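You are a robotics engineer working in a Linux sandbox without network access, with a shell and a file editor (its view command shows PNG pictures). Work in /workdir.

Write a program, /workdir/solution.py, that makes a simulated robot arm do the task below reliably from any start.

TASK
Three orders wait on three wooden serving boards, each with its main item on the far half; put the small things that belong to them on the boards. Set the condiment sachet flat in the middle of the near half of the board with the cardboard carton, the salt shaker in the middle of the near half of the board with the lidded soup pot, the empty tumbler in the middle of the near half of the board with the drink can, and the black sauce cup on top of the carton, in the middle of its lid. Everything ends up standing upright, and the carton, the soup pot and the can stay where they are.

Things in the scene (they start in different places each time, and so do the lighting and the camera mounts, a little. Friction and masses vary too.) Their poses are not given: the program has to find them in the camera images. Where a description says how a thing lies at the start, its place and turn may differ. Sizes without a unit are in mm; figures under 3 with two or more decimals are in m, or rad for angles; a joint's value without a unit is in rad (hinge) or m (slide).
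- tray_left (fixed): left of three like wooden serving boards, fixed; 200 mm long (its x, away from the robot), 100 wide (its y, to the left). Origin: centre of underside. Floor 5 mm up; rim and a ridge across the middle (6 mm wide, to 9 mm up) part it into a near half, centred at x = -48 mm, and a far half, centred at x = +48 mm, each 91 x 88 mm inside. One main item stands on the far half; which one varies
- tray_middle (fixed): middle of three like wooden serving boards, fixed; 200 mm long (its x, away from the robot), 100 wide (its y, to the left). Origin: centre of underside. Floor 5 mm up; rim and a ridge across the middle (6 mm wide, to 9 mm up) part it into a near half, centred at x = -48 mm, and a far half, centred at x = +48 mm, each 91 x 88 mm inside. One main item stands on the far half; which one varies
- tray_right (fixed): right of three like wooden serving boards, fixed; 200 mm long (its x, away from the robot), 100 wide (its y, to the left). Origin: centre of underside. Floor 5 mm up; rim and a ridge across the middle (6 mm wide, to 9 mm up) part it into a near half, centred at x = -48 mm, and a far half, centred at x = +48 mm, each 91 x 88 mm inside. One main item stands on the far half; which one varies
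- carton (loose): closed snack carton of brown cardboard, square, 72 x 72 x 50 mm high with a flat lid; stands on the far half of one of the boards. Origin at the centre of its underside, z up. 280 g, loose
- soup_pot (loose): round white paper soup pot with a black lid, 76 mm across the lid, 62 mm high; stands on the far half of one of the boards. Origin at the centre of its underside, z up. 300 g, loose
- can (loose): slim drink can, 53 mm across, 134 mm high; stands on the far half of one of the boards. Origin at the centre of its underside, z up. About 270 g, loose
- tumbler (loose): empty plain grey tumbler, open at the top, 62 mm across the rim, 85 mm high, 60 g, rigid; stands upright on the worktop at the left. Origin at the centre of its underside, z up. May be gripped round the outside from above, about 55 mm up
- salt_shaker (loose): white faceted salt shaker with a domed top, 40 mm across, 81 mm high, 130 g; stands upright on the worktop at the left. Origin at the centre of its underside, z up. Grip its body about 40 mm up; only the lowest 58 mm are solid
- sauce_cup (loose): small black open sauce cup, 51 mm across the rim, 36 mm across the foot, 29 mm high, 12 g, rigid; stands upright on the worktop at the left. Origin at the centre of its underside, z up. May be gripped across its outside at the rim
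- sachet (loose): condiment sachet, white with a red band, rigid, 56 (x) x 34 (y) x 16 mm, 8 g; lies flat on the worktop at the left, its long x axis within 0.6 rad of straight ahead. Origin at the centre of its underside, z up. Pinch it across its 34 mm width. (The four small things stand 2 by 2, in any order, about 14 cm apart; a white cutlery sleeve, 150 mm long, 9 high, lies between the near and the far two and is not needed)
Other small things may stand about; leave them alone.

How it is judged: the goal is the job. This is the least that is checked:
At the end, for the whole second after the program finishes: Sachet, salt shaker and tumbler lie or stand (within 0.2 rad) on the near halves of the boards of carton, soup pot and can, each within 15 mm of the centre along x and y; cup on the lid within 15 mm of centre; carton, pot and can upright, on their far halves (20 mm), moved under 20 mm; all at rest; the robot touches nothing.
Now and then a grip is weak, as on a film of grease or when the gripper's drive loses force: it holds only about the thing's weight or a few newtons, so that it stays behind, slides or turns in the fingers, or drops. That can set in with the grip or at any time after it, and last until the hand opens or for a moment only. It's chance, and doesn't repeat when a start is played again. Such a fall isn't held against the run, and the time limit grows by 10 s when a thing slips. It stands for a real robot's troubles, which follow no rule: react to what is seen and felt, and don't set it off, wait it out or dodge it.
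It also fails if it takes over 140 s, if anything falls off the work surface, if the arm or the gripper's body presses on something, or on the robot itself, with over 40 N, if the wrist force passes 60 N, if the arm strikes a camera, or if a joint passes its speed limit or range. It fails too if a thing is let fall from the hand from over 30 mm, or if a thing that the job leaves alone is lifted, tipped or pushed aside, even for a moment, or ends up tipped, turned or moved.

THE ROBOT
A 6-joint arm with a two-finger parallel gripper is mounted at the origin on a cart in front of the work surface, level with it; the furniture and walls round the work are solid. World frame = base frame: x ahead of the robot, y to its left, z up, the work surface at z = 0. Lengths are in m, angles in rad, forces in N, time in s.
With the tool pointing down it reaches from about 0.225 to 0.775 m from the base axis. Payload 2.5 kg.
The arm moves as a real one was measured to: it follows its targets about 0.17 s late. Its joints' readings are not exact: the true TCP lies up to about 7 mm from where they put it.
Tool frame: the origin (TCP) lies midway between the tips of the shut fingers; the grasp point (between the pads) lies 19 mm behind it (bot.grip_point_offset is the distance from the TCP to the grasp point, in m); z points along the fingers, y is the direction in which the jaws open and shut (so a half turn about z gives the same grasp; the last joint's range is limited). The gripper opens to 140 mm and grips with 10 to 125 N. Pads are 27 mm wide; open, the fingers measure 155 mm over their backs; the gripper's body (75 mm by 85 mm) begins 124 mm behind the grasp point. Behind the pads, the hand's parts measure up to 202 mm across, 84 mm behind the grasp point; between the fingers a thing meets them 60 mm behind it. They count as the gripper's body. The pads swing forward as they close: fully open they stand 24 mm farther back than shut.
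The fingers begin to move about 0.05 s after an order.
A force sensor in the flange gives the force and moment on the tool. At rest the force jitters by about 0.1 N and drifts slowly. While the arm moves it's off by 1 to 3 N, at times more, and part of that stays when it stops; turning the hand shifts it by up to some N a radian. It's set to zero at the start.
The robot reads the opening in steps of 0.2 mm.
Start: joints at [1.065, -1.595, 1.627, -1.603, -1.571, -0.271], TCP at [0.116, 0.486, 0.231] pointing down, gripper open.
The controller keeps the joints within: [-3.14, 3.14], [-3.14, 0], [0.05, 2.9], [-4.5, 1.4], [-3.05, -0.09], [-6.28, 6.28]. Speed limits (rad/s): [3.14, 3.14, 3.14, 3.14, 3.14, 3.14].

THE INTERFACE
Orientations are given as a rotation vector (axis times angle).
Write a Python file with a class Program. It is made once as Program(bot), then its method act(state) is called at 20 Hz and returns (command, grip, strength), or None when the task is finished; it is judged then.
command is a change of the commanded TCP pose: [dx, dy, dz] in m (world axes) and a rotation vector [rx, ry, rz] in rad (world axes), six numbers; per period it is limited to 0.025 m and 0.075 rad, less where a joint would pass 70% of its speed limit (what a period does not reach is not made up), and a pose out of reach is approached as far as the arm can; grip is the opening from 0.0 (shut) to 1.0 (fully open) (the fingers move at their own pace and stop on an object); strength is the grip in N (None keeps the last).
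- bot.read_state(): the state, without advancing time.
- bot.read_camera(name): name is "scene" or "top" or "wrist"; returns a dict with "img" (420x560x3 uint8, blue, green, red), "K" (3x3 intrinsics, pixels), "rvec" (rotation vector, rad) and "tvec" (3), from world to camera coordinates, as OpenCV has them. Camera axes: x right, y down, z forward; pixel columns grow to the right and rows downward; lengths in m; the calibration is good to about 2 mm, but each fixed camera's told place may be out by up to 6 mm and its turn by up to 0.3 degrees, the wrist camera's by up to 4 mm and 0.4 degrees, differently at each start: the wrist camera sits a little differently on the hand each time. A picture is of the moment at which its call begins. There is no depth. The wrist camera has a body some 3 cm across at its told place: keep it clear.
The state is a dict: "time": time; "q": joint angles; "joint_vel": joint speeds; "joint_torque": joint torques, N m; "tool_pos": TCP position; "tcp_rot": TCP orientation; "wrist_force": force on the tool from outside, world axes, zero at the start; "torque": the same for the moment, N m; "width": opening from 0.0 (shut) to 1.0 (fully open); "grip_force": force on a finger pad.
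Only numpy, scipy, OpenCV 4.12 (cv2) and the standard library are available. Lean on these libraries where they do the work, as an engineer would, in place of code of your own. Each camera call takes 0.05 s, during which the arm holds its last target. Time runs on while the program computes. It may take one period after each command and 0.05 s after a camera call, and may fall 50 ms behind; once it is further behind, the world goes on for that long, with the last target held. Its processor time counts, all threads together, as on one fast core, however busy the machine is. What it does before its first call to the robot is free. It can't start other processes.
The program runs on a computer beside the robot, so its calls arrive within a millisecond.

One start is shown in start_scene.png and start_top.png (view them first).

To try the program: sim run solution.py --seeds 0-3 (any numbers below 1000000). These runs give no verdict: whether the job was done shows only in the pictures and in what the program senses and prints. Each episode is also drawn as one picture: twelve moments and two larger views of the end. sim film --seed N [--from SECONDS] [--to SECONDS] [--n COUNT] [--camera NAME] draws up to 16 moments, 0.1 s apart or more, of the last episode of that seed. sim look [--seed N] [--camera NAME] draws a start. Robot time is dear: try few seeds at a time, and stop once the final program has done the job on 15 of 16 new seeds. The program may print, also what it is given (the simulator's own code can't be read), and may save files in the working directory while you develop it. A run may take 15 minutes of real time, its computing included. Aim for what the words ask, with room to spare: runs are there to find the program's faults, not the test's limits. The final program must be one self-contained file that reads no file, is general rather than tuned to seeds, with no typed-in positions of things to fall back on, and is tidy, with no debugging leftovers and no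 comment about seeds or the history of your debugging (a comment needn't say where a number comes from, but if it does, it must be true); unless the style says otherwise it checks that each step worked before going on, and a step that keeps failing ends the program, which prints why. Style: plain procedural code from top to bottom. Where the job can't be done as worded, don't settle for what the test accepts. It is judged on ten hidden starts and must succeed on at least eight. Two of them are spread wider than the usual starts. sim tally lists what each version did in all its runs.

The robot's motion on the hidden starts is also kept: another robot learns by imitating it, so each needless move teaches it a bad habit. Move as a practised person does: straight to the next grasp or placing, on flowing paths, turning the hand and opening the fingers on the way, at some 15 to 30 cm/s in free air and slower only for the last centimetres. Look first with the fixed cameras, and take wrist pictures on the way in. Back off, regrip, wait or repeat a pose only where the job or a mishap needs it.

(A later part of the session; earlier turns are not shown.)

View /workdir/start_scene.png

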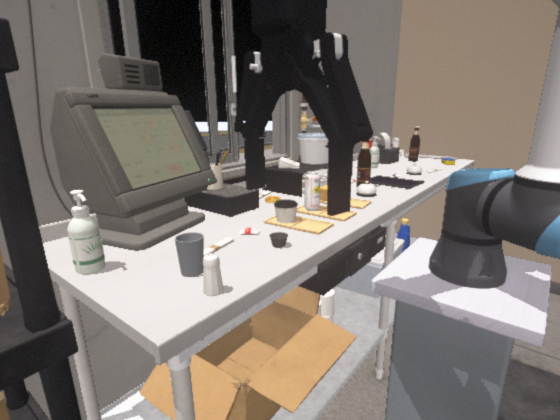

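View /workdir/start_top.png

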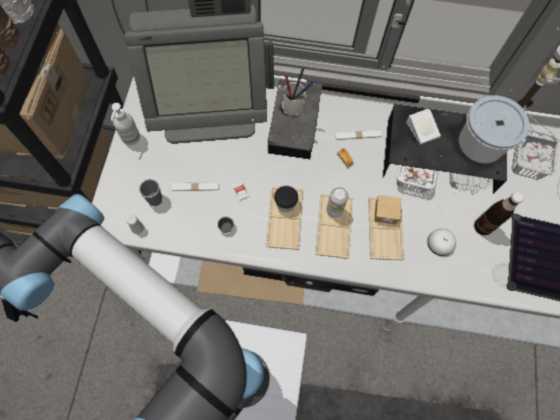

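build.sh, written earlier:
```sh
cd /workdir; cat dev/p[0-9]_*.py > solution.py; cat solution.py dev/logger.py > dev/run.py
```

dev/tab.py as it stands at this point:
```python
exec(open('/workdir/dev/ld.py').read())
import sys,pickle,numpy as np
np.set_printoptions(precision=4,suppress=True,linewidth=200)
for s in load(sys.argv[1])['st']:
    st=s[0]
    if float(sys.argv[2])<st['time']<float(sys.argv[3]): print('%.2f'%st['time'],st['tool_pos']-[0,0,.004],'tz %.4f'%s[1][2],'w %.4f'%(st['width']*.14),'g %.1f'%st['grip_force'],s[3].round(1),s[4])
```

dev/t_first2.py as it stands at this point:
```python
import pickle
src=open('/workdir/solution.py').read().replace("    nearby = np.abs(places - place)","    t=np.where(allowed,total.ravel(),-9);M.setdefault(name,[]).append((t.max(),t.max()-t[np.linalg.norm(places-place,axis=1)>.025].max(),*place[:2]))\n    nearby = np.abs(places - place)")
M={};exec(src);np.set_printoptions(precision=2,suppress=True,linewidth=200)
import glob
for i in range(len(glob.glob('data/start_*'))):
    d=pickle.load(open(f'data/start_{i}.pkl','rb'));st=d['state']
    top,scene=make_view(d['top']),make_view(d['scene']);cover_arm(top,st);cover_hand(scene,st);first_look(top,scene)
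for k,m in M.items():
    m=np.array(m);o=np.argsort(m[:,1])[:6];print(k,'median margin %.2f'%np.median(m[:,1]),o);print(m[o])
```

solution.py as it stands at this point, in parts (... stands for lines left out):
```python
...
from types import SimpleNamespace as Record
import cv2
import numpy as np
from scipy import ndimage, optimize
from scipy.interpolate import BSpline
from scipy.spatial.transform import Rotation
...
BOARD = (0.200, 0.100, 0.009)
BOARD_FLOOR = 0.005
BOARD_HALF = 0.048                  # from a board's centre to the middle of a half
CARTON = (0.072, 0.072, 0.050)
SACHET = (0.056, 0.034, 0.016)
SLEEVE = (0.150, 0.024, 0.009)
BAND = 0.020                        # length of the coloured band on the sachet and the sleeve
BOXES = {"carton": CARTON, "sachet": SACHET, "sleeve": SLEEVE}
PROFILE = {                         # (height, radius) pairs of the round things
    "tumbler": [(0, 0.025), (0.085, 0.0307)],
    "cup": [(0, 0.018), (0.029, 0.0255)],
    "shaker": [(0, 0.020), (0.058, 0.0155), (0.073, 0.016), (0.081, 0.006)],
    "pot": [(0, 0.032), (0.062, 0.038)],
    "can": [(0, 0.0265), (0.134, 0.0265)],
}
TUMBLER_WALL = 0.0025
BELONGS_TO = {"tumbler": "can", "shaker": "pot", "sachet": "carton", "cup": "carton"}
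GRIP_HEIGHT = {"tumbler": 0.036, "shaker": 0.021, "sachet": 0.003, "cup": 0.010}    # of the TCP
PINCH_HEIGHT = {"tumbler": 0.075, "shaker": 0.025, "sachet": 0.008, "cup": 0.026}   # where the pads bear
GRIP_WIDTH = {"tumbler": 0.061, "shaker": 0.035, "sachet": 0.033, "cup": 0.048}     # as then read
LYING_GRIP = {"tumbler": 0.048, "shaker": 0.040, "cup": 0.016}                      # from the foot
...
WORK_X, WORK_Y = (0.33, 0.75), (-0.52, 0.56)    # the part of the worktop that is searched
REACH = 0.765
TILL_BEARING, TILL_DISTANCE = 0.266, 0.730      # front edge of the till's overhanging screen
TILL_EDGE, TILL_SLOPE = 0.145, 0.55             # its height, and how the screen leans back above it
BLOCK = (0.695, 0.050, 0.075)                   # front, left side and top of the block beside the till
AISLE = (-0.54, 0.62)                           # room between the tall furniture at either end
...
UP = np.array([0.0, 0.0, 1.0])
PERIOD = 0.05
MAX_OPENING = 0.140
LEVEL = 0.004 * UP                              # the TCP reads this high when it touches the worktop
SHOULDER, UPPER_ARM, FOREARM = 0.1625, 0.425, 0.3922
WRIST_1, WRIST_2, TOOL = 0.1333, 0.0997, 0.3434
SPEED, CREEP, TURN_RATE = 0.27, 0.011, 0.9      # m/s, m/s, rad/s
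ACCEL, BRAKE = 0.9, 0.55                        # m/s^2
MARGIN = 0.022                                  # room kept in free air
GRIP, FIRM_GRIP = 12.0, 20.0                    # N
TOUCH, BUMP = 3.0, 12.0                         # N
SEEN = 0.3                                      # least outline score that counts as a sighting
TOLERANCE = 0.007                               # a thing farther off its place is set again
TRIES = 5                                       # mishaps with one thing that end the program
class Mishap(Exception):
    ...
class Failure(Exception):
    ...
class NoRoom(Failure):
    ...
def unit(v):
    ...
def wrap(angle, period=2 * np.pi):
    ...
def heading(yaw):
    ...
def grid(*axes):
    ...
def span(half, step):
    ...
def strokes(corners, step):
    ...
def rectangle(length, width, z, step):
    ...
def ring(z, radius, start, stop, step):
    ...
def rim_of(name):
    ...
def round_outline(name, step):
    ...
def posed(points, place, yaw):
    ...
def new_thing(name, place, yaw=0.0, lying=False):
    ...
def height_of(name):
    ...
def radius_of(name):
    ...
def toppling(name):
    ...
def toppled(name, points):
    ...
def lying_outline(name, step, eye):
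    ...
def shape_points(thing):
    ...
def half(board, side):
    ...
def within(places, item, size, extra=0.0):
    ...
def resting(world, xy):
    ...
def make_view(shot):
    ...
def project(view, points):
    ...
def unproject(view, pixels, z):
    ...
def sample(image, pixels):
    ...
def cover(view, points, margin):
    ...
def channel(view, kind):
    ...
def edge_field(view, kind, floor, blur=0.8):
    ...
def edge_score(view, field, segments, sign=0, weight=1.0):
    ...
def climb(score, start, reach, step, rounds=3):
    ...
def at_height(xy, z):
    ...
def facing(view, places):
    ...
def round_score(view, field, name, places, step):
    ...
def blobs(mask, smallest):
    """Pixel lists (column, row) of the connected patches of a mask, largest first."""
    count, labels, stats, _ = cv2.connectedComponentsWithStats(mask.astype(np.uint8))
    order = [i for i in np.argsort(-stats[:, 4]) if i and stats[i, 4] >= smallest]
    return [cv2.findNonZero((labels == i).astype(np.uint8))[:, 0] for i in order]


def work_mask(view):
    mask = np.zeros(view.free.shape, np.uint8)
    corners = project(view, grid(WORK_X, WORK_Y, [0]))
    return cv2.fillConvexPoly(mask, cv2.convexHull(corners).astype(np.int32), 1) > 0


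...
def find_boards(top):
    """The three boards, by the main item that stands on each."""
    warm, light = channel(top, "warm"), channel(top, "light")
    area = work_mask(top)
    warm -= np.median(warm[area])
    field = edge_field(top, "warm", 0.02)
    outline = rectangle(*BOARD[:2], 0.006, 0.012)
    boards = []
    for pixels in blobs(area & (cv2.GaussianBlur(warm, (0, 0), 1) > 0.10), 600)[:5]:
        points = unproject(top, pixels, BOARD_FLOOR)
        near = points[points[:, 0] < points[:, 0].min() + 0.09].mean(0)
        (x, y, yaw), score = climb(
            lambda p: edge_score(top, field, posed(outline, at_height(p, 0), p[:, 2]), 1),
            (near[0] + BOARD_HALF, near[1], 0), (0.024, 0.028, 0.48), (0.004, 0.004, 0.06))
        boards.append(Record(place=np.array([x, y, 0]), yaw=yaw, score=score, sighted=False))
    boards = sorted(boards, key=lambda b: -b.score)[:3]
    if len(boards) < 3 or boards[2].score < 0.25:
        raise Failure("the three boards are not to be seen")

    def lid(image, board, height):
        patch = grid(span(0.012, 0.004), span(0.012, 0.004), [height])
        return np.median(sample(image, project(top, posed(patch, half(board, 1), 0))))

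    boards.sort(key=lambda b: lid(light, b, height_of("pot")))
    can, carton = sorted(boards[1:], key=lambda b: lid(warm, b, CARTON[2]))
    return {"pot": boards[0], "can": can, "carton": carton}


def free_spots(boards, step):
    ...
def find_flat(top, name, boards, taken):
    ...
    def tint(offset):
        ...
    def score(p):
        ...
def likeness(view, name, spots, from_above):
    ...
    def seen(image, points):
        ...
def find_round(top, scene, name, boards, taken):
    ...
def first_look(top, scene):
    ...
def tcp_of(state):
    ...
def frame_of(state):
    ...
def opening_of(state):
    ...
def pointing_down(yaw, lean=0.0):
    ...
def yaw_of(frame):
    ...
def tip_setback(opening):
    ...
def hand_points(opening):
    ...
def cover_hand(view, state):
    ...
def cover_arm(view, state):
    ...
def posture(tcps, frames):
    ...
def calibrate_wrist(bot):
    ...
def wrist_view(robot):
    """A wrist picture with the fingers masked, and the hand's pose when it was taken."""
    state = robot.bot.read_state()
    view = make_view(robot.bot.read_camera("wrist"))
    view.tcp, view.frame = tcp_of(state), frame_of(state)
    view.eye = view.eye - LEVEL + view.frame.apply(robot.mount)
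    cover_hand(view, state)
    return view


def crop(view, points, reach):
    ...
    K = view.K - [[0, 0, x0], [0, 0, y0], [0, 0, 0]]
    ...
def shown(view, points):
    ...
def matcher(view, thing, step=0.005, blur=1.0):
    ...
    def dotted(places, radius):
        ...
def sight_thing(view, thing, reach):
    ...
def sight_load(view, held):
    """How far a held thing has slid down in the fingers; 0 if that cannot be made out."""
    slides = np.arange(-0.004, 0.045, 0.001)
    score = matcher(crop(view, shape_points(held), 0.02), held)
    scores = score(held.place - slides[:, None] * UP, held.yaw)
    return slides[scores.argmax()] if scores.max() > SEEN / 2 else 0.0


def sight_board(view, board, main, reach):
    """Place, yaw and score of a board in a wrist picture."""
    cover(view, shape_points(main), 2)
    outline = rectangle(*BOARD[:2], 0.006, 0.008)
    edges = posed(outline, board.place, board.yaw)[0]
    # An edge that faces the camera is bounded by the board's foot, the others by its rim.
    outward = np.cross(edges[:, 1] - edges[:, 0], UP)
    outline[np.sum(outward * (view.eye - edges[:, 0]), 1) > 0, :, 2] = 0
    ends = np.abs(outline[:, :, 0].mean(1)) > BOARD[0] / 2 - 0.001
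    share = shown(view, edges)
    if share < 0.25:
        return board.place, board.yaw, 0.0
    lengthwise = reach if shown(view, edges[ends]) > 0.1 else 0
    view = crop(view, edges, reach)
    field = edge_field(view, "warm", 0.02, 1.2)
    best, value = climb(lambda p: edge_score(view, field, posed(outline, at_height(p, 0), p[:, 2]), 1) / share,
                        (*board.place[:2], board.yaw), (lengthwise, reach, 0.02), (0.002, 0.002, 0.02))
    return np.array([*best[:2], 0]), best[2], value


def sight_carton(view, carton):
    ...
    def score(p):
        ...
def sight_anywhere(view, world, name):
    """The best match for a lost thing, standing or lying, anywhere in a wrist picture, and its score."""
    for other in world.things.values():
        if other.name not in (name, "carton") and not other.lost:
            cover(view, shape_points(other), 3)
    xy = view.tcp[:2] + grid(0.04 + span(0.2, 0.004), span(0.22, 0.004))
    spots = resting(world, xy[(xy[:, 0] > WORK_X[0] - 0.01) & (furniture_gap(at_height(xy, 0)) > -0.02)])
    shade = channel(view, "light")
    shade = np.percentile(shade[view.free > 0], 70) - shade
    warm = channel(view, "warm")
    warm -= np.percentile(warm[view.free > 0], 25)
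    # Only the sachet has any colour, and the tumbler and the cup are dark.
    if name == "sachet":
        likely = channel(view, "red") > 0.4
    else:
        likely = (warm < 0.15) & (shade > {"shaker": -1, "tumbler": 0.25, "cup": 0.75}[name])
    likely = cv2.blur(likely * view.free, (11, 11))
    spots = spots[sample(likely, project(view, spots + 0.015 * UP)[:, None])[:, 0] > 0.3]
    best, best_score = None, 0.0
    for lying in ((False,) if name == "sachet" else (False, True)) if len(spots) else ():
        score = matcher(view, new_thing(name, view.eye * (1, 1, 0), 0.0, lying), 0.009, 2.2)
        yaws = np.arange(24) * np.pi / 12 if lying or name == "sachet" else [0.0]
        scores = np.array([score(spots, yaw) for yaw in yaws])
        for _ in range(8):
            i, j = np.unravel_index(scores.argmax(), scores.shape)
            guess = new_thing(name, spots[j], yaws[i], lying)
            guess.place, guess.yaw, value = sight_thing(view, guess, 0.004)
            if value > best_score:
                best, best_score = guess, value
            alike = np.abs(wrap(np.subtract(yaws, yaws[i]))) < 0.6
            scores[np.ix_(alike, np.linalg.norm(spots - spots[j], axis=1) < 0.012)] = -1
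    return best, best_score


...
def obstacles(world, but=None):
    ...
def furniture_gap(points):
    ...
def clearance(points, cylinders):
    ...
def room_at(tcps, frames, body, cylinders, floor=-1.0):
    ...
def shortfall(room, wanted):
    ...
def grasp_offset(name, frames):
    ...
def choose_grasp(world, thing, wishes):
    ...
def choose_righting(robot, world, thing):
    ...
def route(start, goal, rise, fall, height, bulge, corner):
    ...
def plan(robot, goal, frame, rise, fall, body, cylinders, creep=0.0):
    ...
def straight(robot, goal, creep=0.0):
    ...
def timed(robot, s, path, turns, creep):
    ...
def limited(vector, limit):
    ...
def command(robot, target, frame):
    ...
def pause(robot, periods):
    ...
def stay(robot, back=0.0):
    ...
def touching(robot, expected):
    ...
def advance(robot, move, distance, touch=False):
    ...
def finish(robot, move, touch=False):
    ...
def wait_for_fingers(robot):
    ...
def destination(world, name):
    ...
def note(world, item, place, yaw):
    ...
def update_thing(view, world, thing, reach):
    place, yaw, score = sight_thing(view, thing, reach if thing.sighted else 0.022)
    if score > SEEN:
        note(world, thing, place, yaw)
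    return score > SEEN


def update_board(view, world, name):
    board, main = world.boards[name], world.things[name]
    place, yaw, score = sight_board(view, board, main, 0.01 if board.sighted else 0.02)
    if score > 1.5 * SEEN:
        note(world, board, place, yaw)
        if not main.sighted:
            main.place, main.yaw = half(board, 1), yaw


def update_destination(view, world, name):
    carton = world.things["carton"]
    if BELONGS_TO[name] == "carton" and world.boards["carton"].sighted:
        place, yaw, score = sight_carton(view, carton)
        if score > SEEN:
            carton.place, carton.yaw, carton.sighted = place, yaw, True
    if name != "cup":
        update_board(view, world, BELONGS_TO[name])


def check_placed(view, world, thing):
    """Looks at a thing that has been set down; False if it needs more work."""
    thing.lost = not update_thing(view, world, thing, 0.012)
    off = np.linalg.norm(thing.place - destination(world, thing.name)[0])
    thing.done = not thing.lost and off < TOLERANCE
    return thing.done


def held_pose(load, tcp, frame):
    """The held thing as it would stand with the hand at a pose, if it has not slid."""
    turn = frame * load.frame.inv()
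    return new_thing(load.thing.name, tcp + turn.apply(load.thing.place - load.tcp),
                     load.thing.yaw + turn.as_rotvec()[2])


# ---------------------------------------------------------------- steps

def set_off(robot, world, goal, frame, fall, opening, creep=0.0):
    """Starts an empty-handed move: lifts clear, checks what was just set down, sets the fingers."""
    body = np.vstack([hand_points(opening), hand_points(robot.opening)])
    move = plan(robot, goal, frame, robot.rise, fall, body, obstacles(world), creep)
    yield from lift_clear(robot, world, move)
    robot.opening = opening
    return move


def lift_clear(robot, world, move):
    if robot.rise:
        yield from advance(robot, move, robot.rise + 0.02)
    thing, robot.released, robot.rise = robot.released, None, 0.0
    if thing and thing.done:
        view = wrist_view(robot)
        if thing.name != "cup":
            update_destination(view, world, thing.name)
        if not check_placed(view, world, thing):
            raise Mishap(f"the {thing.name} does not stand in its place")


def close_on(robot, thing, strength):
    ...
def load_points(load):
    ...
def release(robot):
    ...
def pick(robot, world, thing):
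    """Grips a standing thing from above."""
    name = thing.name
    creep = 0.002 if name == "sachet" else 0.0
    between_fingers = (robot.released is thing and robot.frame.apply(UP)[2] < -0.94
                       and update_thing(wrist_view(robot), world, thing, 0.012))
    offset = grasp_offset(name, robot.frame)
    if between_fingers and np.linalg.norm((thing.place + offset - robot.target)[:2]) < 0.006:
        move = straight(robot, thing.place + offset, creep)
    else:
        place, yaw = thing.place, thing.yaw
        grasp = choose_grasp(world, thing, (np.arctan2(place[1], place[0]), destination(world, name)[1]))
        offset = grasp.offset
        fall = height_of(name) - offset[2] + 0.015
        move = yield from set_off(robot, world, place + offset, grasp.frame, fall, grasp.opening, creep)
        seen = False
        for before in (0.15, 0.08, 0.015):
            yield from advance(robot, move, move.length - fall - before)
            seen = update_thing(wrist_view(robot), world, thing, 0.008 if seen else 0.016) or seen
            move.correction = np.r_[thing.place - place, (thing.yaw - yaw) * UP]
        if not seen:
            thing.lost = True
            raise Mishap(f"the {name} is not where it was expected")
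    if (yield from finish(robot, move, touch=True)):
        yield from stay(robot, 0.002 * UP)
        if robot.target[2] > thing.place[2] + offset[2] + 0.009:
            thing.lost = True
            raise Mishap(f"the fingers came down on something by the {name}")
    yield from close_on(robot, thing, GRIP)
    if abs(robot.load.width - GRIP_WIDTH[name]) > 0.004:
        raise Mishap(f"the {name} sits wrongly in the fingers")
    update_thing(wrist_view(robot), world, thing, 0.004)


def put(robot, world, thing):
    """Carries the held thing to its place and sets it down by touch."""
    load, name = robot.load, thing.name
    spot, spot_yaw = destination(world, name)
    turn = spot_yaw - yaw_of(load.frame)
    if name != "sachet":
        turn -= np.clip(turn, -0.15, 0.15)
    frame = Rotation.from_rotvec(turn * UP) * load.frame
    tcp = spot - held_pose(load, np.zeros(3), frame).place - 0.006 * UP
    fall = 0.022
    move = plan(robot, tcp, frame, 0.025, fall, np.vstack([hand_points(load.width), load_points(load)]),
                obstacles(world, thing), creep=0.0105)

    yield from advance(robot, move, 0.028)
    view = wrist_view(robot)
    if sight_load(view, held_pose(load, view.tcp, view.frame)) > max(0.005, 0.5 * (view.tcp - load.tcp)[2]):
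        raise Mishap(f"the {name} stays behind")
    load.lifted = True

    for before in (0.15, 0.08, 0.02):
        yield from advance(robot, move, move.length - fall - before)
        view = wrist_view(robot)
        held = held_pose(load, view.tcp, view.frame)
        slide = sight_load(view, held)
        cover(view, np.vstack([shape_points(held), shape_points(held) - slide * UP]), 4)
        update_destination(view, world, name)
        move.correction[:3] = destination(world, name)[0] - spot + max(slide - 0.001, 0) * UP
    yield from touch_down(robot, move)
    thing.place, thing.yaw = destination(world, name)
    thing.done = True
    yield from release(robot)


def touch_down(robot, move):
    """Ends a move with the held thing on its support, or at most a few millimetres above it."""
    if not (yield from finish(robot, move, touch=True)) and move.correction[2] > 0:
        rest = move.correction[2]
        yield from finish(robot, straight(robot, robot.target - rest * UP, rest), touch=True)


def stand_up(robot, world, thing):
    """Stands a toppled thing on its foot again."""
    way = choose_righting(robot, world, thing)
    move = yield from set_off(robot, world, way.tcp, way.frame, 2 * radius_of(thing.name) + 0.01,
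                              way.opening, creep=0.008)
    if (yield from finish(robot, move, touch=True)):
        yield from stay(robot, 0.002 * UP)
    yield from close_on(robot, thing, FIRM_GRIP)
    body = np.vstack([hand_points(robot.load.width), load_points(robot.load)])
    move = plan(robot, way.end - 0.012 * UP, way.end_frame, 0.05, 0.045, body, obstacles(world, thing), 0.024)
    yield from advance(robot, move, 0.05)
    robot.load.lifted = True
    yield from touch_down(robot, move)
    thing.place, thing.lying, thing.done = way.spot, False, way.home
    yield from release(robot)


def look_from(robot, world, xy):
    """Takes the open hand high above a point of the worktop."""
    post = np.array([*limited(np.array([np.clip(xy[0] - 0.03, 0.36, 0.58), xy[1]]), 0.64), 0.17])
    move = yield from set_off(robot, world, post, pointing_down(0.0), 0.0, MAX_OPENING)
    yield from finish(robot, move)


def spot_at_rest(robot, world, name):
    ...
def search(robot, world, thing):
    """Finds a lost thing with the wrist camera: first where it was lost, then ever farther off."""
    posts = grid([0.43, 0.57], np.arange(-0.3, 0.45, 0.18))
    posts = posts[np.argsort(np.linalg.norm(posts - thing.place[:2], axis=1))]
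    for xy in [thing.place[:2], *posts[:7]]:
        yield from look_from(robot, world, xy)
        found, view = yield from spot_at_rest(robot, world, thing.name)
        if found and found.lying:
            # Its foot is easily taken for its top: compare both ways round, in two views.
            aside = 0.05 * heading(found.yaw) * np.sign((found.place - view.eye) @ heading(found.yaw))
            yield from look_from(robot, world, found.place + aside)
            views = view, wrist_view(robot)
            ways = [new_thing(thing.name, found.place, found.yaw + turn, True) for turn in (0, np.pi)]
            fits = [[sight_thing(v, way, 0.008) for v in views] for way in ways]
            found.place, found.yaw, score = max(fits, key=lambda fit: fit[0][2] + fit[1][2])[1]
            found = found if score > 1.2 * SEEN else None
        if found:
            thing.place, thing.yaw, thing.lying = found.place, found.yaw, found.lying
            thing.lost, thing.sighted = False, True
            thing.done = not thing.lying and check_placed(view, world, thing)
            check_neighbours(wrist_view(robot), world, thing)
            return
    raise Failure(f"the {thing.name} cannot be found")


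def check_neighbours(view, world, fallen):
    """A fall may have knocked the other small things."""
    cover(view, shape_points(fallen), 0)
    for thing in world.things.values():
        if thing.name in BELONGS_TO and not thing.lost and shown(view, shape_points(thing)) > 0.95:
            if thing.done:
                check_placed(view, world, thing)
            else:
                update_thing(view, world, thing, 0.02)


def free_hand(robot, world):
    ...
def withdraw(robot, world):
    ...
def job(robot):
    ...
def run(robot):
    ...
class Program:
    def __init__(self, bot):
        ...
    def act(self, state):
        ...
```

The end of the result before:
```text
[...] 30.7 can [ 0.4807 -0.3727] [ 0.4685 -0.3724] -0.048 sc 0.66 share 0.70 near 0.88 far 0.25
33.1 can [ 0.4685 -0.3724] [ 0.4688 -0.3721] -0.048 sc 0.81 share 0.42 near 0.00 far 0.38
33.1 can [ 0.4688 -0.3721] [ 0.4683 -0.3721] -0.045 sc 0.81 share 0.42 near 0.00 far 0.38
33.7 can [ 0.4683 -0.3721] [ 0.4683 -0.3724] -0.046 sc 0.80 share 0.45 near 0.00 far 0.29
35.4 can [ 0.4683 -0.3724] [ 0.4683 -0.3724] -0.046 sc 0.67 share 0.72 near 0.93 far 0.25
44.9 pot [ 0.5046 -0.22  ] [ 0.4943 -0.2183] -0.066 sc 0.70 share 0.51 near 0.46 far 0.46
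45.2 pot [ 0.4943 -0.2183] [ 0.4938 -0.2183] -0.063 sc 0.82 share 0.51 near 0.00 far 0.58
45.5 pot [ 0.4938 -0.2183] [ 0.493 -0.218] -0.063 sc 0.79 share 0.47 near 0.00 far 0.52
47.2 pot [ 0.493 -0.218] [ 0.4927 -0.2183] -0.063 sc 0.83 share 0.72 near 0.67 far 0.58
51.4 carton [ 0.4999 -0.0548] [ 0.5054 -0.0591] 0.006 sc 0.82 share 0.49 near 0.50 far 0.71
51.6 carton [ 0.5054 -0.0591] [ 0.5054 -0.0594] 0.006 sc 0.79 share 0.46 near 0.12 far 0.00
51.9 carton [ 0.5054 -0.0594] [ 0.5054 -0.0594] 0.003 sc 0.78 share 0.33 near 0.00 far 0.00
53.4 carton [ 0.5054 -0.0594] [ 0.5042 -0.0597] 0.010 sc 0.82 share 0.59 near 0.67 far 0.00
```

```bash
cd /workdir; python3 - <<'E'
exec(open('/workdir/dev/ed.py').read())
between(P1,"    boards = []\n    for pixels","        boards.append",'''    wood = (area & (cv2.GaussianBlur(warm, (0, 0), 1) > 0.10)).astype(np.uint8)
    boards = []
    for _ in range(4):
        seed = unproject(top, cv2.minMaxLoc(cv2.distanceTransform(wood, cv2.DIST_L2, 5))[3], BOARD_FLOOR)
        (x, y, yaw), score = climb(
            lambda p: edge_score(top, field, posed(outline, at_height(p, 0), p[:, 2]), 1),
            (*seed[:2], 0), (0.064, 0.028, 0.48), (0.004, 0.004, 0.06))
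        corners = project(top, posed(rectangle(*BOARD, 1)[:, 0], (x, y, 0), yaw)[0])
        cv2.fillConvexPoly(wood, corners.round().astype(np.int32), 0)
''')
between(P1,"def blobs","def work_mask","")
sub(P2,'''def sight_board(view, board, main, reach):
    """Place, yaw and score of a board in a wrist picture."""
    cover(view, shape_points(main), 2)
''','''def masked(view, things):
    """A copy of a view with some things masked."""
    view = Record(**{**vars(view), "free": view.free.copy()})
    for thing in things:
        if not thing.lost and thing.place[2] < view.eye[2]:
            cover(view, shape_points(thing), 2)
    return view


def sight_board(view, board, reach):
    """Place, yaw and score of a board in a wrist picture."""
''')
sub(P2," and thing.place[2] < view.eye[2]","")
sub(P2,'''    for other in world.things.values():
        if other.name not in (name, "carton") and not other.lost:
            cover(view, shape_points(other), 3)
''','''    view = masked(view, [t for t in world.things.values() if t.name not in (name, "carton")])
''')
sub(P2,'''; 0 if that cannot be made out."""
''','''; 0 if that cannot be made out."""
    if held.name == "sachet":       # the pads hide its sides, and it is out of them within a centimetre
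        return 0.0
''')
sub(P4,'''    place, yaw, score = sight_board(view, board, main, 0.01 if board.sighted else 0.02)
''','''    near = [t for t in world.things.values() if np.linalg.norm(t.place - board.place) < 0.2]
    place, yaw, score = sight_board(masked(view, near), board, 0.012 if board.sighted else 0.02)
''')
between(P4,"def update_board","    near = [t",'''def update_destination(view, world, name):
    """Refines the board, and the carton, that a small thing goes to."""
    board, main = world.boards[BELONGS_TO[name]], world.things[BELONGS_TO[name]]
    if main.name == "carton" and board.sighted:
        place, yaw, score = sight_carton(view, main)
        if score > SEEN:
            main.place, main.yaw, main.sighted = place, yaw, True
''')
between(P4,'''def update_destination(view, world, name):
    carton =''',"def check_placed","")
sub(P4,'''        if thing.name != "cup":
            update_destination(view, world, thing.name)
''','''        update_destination(view, world, thing.name)
''')
sub(P4,"    if main.name == \"carton\" and board.sighted:","    if main.name == \"carton\" and board.sighted and not world.things[\"cup\"].done:")
sub(P4,'''def set_off(robot, world, goal, frame, fall, opening, creep=0.0):''','''def stations(move, fall, distances):
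    """Of the points at some distances before a move's last descent, those still ahead; at least the last."""
    done = np.interp(move.clock, move.times, move.s)
    points = [move.length - fall - d for d in distances]
    return [p for p in points[:-1] if p > done + 0.02] + points[-1:]


def set_off(robot, world, goal, frame, fall, opening, creep=0.0):''')
sub(P4,'''        for before in (0.15, 0.08, 0.015):
            yield from advance(robot, move, move.length - fall - before)
''','''        for station in stations(move, fall, (0.15, 0.08, 0.015)):
            yield from advance(robot, move, station)
''')
sub(P4,'''    for before in (0.15, 0.08, 0.02):
        yield from advance(robot, move, move.length - fall - before)
''','''    for station in stations(move, fall, (0.45, 0.3, 0.15, 0.08, 0.02)):
        yield from advance(robot, move, station)
''')
sub(P4,'''        update_destination(view, world, name)
        move.corr''','''        if np.linalg.norm(view.tcp - spot) < 0.25:
            update_destination(view, world, name)
        move.corr''')
sub(P4,"advance(robot, move, 0.028)","advance(robot, move, 0.034)")
sub(P4,"max(0.005, 0.5 * (view.tcp","max(0.006, 0.5 * (view.tcp")
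between(P4,"def touch_down","def stand_up",'''def touch_down(robot, move, expected):
    """Ends a move with the held thing on its support, which it should meet `expected` before the end."""
    touched = yield from finish(robot, move, touch=True)
    bottom = move.path[-1] + move.correction[:3] * (1, 1, 0)
    rest = (tcp_of(robot.state) - bottom)[2]
    # After an early touch, or none because the thing was thought to hang lower, feel the rest of the way.
    if rest > (expected + move.correction[2] + 0.006 if touched else 0.002):
        yield from stay(robot)
        yield from pause(robot, 2)
        robot.force = np.array(robot.state["wrist_force"])
        yield from finish(robot, straight(robot, bottom, rest), touch=True)


''')
sub(P4,"    yield from touch_down(robot, move)\n    thing.place, thing.yaw","    yield from touch_down(robot, move, 0.006)\n    thing.place, thing.yaw")
sub(P4,'''    yield from touch_down(robot, move)
    thing.place, thing.lying, thing.done = way.spot, False, way.home
''','''    yield from touch_down(robot, move, 0.02)
    # If it has been stood in its own place, a look from above must show that it is really there.
    thing.place, thing.lying, thing.lost = way.spot, False, way.home
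''')
sub(P4,'''    move = yield from set_off(robot, world, post, pointing_down(0.0), 0.0, MAX_OPENING)
    yield from finish(robot, move)
''','''    move = yield from set_off(robot, world, post, pointing_down(0.0), 0.0, robot.opening)
    yield from advance(robot, move, move.length - 0.01)
    robot.opening = MAX_OPENING
    yield from finish(robot, move)
    yield from wait_for_fingers(robot)
''')
sub(P4,'''            thing.done = not thing.lying and check_placed(view, world, thing)
            check_neighbours(wrist_view(robot), world, thing)
''','''            view = wrist_view(robot)
            update_destination(view, world, thing.name)
            thing.done = not thing.lying and in_place(world, thing)
            check_neighbours(masked(view, [thing]), world)
''')
sub(P4,'''def check_neighbours(view, world, fallen):''','''def check_neighbours(view, world):''')
sub(P4,'''    cover(view, shape_points(fallen), 0)
''','')
between(P4,"def check_placed","def held_pose",'''def in_place(world, thing):
    return np.linalg.norm(thing.place - destination(world, thing.name)[0]) < TOLERANCE


def check_placed(view, world, thing):
    """Looks at a thing that has been set down; False if it needs more work."""
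    thing.lost = not update_thing(view, world, thing, 0.012)
    thing.done = not thing.lost and in_place(world, thing)
    return thing.done


''')
sub(P2,"    view.eye = view.eye - LEVEL","    view.eye = view.eye - LEVEL")
E
sh dev/build.sh; python3 - <<'E'
exec(open('/workdir/dev/ld.py').read());exec(open('/workdir/solution.py').read())
np.set_printoptions(precision=2,suppress=True,linewidth=200)
J=[]
for f in sorted(glob.glob('data/run_*.pkl')+glob.glob('data/old/run_8*.pkl')):
    S=load(f)['st'];P=np.array([s[0]['tool_pos'] for s in S]);v=np.linalg.norm(np.diff(P,axis=0),axis=1)/.05
    J+=[s[3] for s,vv,dz in zip(S[1:],v,np.diff(P[:,2])) if vv>.04 and dz<0]
J=np.array(J);print(len(J),'z',np.percentile(J[:,2],[50,99,99.9,100]),'norm',np.percentile(np.linalg.norm(J,axis=1),[50,99,99.9,100]))
W=[]
for i in range(48):
    d=pickle.load(open(f'data/start_{i}.pkl','rb'));top=make_view(d['top']);b=find_boards(top);w=channel(top,'warm');w-=np.median(w[work_mask(top)]);l=channel(top,'light')
    f=lambda im,p:np.median(sample(im,project(top,grid(span(.012,.004),span(.012,.004),[0])+p)[None]))
    W.append([min(x.score for x in b.values()),min(f(w,half(x,-1)) for x in b.values()),f(w,half(b['carton'],1)+.05*UP)-f(w,half(b['can'],1)+.05*UP),min(f(l,half(b[k],1)+.062*UP) for k in ('can','carton'))-f(l,half(b['pot'],1)+.062*UP),*[x.yaw for x in b.values()]])
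print(np.min(W,0),np.max(W,0))
E
python3 dev/t_first2.py | tail -3; mv data/run_* data/old; time sim run dev/run.py --seeds 100-107
```

```text
2869 z [-0.05  1.46  2.51 51.14] norm [ 0.87  2.24  3.04 53.76]
[ 0.52  0.13  0.18  0.24 -0.18 -0.18 -0.2 ] [0.62 0.21 0.28 1.1  0.14 0.18 0.16]
 [1.01 0.26 0.51 0.27]
 [0.91 0.27 0.36 0.29]
 [0.84 0.29 0.41 0.15]]
seed 100: ran (28.22 s, 0.62 s of it while the program computed)
  peaks (forces smoothed over 0.04 s; joint_speed as a share of its limit): {'wrist_N': 16.77, 'joint_speed': 0.24}
  printed:
    [17.3] Mishap: the grip on the sachet gives way.
    [26.9] Done: all four things were seen standing in their places.
    log /workdir/data/run_9090869484.pkl ['tumbler 2.1mm', 'shaker 3.6mm', 'sachet 2.3mm', 'cup 2.3mm'] minscore {'tumbler': 0.46, 'cup': 0.4, 'shaker': 0.42, 'sachet': 0.29} slide [0, 0, 0, 0, 0, 0, -1, 0, 0, 0, 0, 0, 0, 0, 0, 0, 0, 0, 0] mingrip 0.3
seed 101: ran (29.69 s, 0.69 s of it while the program computed)
  peaks (forces smoothed over 0.04 s; joint_speed as a share of its limit): {'wrist_N': 16.36, 'joint_speed': 0.24}
  printed:
    [28.4] Done: all four things were seen standing in their places.
    log /workdir/data/run_9052311476.pkl ['tumbler 0.8mm', 'shaker 0.7mm', 'sachet 1.3mm', 'cup 0.7mm'] minscore {'sachet': 0.3, 'cup': 0.44, 'shaker': 0.41, 'tumbler': 0.48} slide [0, 0, 0, 0, 0, 0, 0, 0, 1, 1, 0, 0, 0, 0, 0, 0, 1, 0, -1, 0, 1] mingrip 11.7
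seed 102: ran (36.53 s, 0.57 s of it while the program computed)
  peaks (forces smoothed over 0.04 s; joint_speed as a share of its limit): {'wrist_N': 11.58, 'joint_speed': 0.28}
  printed:
    [3.8] Mishap: the grip on the shaker gives way.
    [10.4] Mishap: the shaker does not stand in its place.
    [35.2] Done: all four things were seen standing in their places.
    log /workdir/data/run_9071032750.pkl ['shaker 12.9mm', 'shaker 0.3mm', 'tumbler 1.0mm', 'sachet 1.7mm', 'cup 0.0mm'] minscore {'shaker': 0.31, 'sachet': 0.32, 'cup': 0.46, 'tumbler': 0.51} slide [0, 0, 1, 2, -4, 1, 1, 0, 0, 0, 0, 0, 0, 0, 0, 0, 0, 0, 0, 1, 1, 2, 1, 2] mingrip 11.6
seed 103: ran (30.82 s, 0.57 s of it while the program computed)
  peaks (forces smoothed over 0.04 s; joint_speed as a share of its limit): {'wrist_N': 14.08, 'joint_speed': 0.36}
  printed:
    [11.4] Mishap: the grip on the tumbler gives way.
    [12.6] Mishap: the grip on the tumbler gives way.
    [29.5] Done: all four things were seen standing in their places.
    log /workdir/data/run_9077024156.pkl ['shaker 2.0mm', 'tumbler 0.6mm', 'sachet 0.6mm', 'cup 0.9mm'] minscore {'shaker': 0.41, 'tumbler': 0.46, 'cup': 0.45, 'sachet': 0.27} slide [2, 1, 3, 4, 2, 2, 1, 0, 1, 0, 0, 0, 0, 0, 0, 1, 1, 1, 1, 1, 1] mingrip 3.7
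seed 104: ran (27.63 s, 0.93 s of it while the program computed)
  peaks (forces smoothed over 0.04 s; joint_speed as a share of its limit): {'wrist_N': 16.98, 'joint_speed': 0.38}
  printed:
    [26.3] Done: all four things were seen standing in their places.
    log /workdir/data/run_9112068091.pkl ['shaker 1.8mm', 'tumbler 1.3mm', 'sachet 0.4mm', 'cup 0.5mm'] minscore {'cup': 0.42, 'sachet': 0.25, 'shaker': 0.4, 'tumbler': 0.44} slide [1, 0, 1, 1, 1, 0, 0, 0, 0, 0, 0, 0, 0, 0, 0, 2, 2, 2, 2] mingrip 11.6
seed 105: ran (28.44 s, 0.49 s of it while the program computed)
  peaks (forces smoothed over 0.04 s; joint_speed as a share of its limit): {'wrist_N': 12.65, 'joint_speed': 0.44}
  printed:
    [27.1] Done: all four things were seen standing in their places.
    log /workdir/data/run_9161643835.pkl ['tumbler 0.9mm', 'shaker 1.3mm', 'sachet 0.6mm', 'cup 0.6mm'] minscore {'tumbler': 0.5, 'sachet': 0.3, 'shaker': 0.49, 'cup': 0.38} slide [0, 0, 0, 0, 0, 1, 0, 3, 4, 0, 0, 0, 0, 0, 0, 0, 0, 0, 0, 0, 0] mingrip 11.5
seed 106: ran (34.63 s, 1.18 s of it while the program computed)
  peaks (forces smoothed over 0.04 s; joint_speed as a share of its limit): {'wrist_N': 12.66, 'joint_speed': 0.29}
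  printed:
    [10.6] Mishap: the shaker is not where it was expected.
    [33.3] Done: all four things were seen standing in their places.
    log /workdir/data/run_9148838955.pkl ['tumbler 1.2mm', 'shaker 0.5mm', 'sachet 1.6mm', 'cup 0.5mm'] minscore {'shaker': 0.14, 'tumbler': 0.45, 'sachet': 0.27, 'cup': 0.52} slide [0, 0, 0, 0, 0, 0, 0, 0, 1, 1, -4, 0, 0, 0, 0, 0, 0, 1, 1, 0, 1, 1, 1] mingrip 11.8
seed 107: ran (29.21 s, 0.41 s of it while the program computed)
  peaks (forces smoothed over 0.04 s; joint_speed as a share of its limit): {'wrist_N': 12.27, 'joint_speed': 0.35}
  printed:
    [27.9] Done: all four things were seen standing in their places.
    log /workdir/data/run_9148651561.pkl ['shaker 0.9mm', 'tumbler 0.8mm', 'sachet 1.6mm', 'cup 0.5mm'] minscore {'shaker': 0.41, 'cup': 0.52, 'sachet': 0.31, 'tumbler': 0.51} slide [-1, 0, 0, 0, 0, 1, 1, 1, 1, 0, 0, 0, 0, 0, 0, 0, 0, 0, 0, 0, 0] mingrip 11.5
seed 100 drawn, picture: /workdir/pics/film_76_100.png
seed 101 drawn, picture: /workdir/pics/film_76_101.png
seed 102 drawn, picture: /workdir/pics/film_76_102.png
seed 103 drawn, picture: /workdir/pics/film_76_103.png
seed 104 drawn, picture: /workdir/pics/film_76_104.png
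seed 105 drawn, picture: /workdir/pics/film_76_105.png
seed 106 drawn, picture: /workdir/pics/film_76_106.png
seed 107 drawn, picture: /workdir/pics/film_76_107.png
8 run

real	3m26.425s
user	0m0.042s
sys	0m0.004s
```

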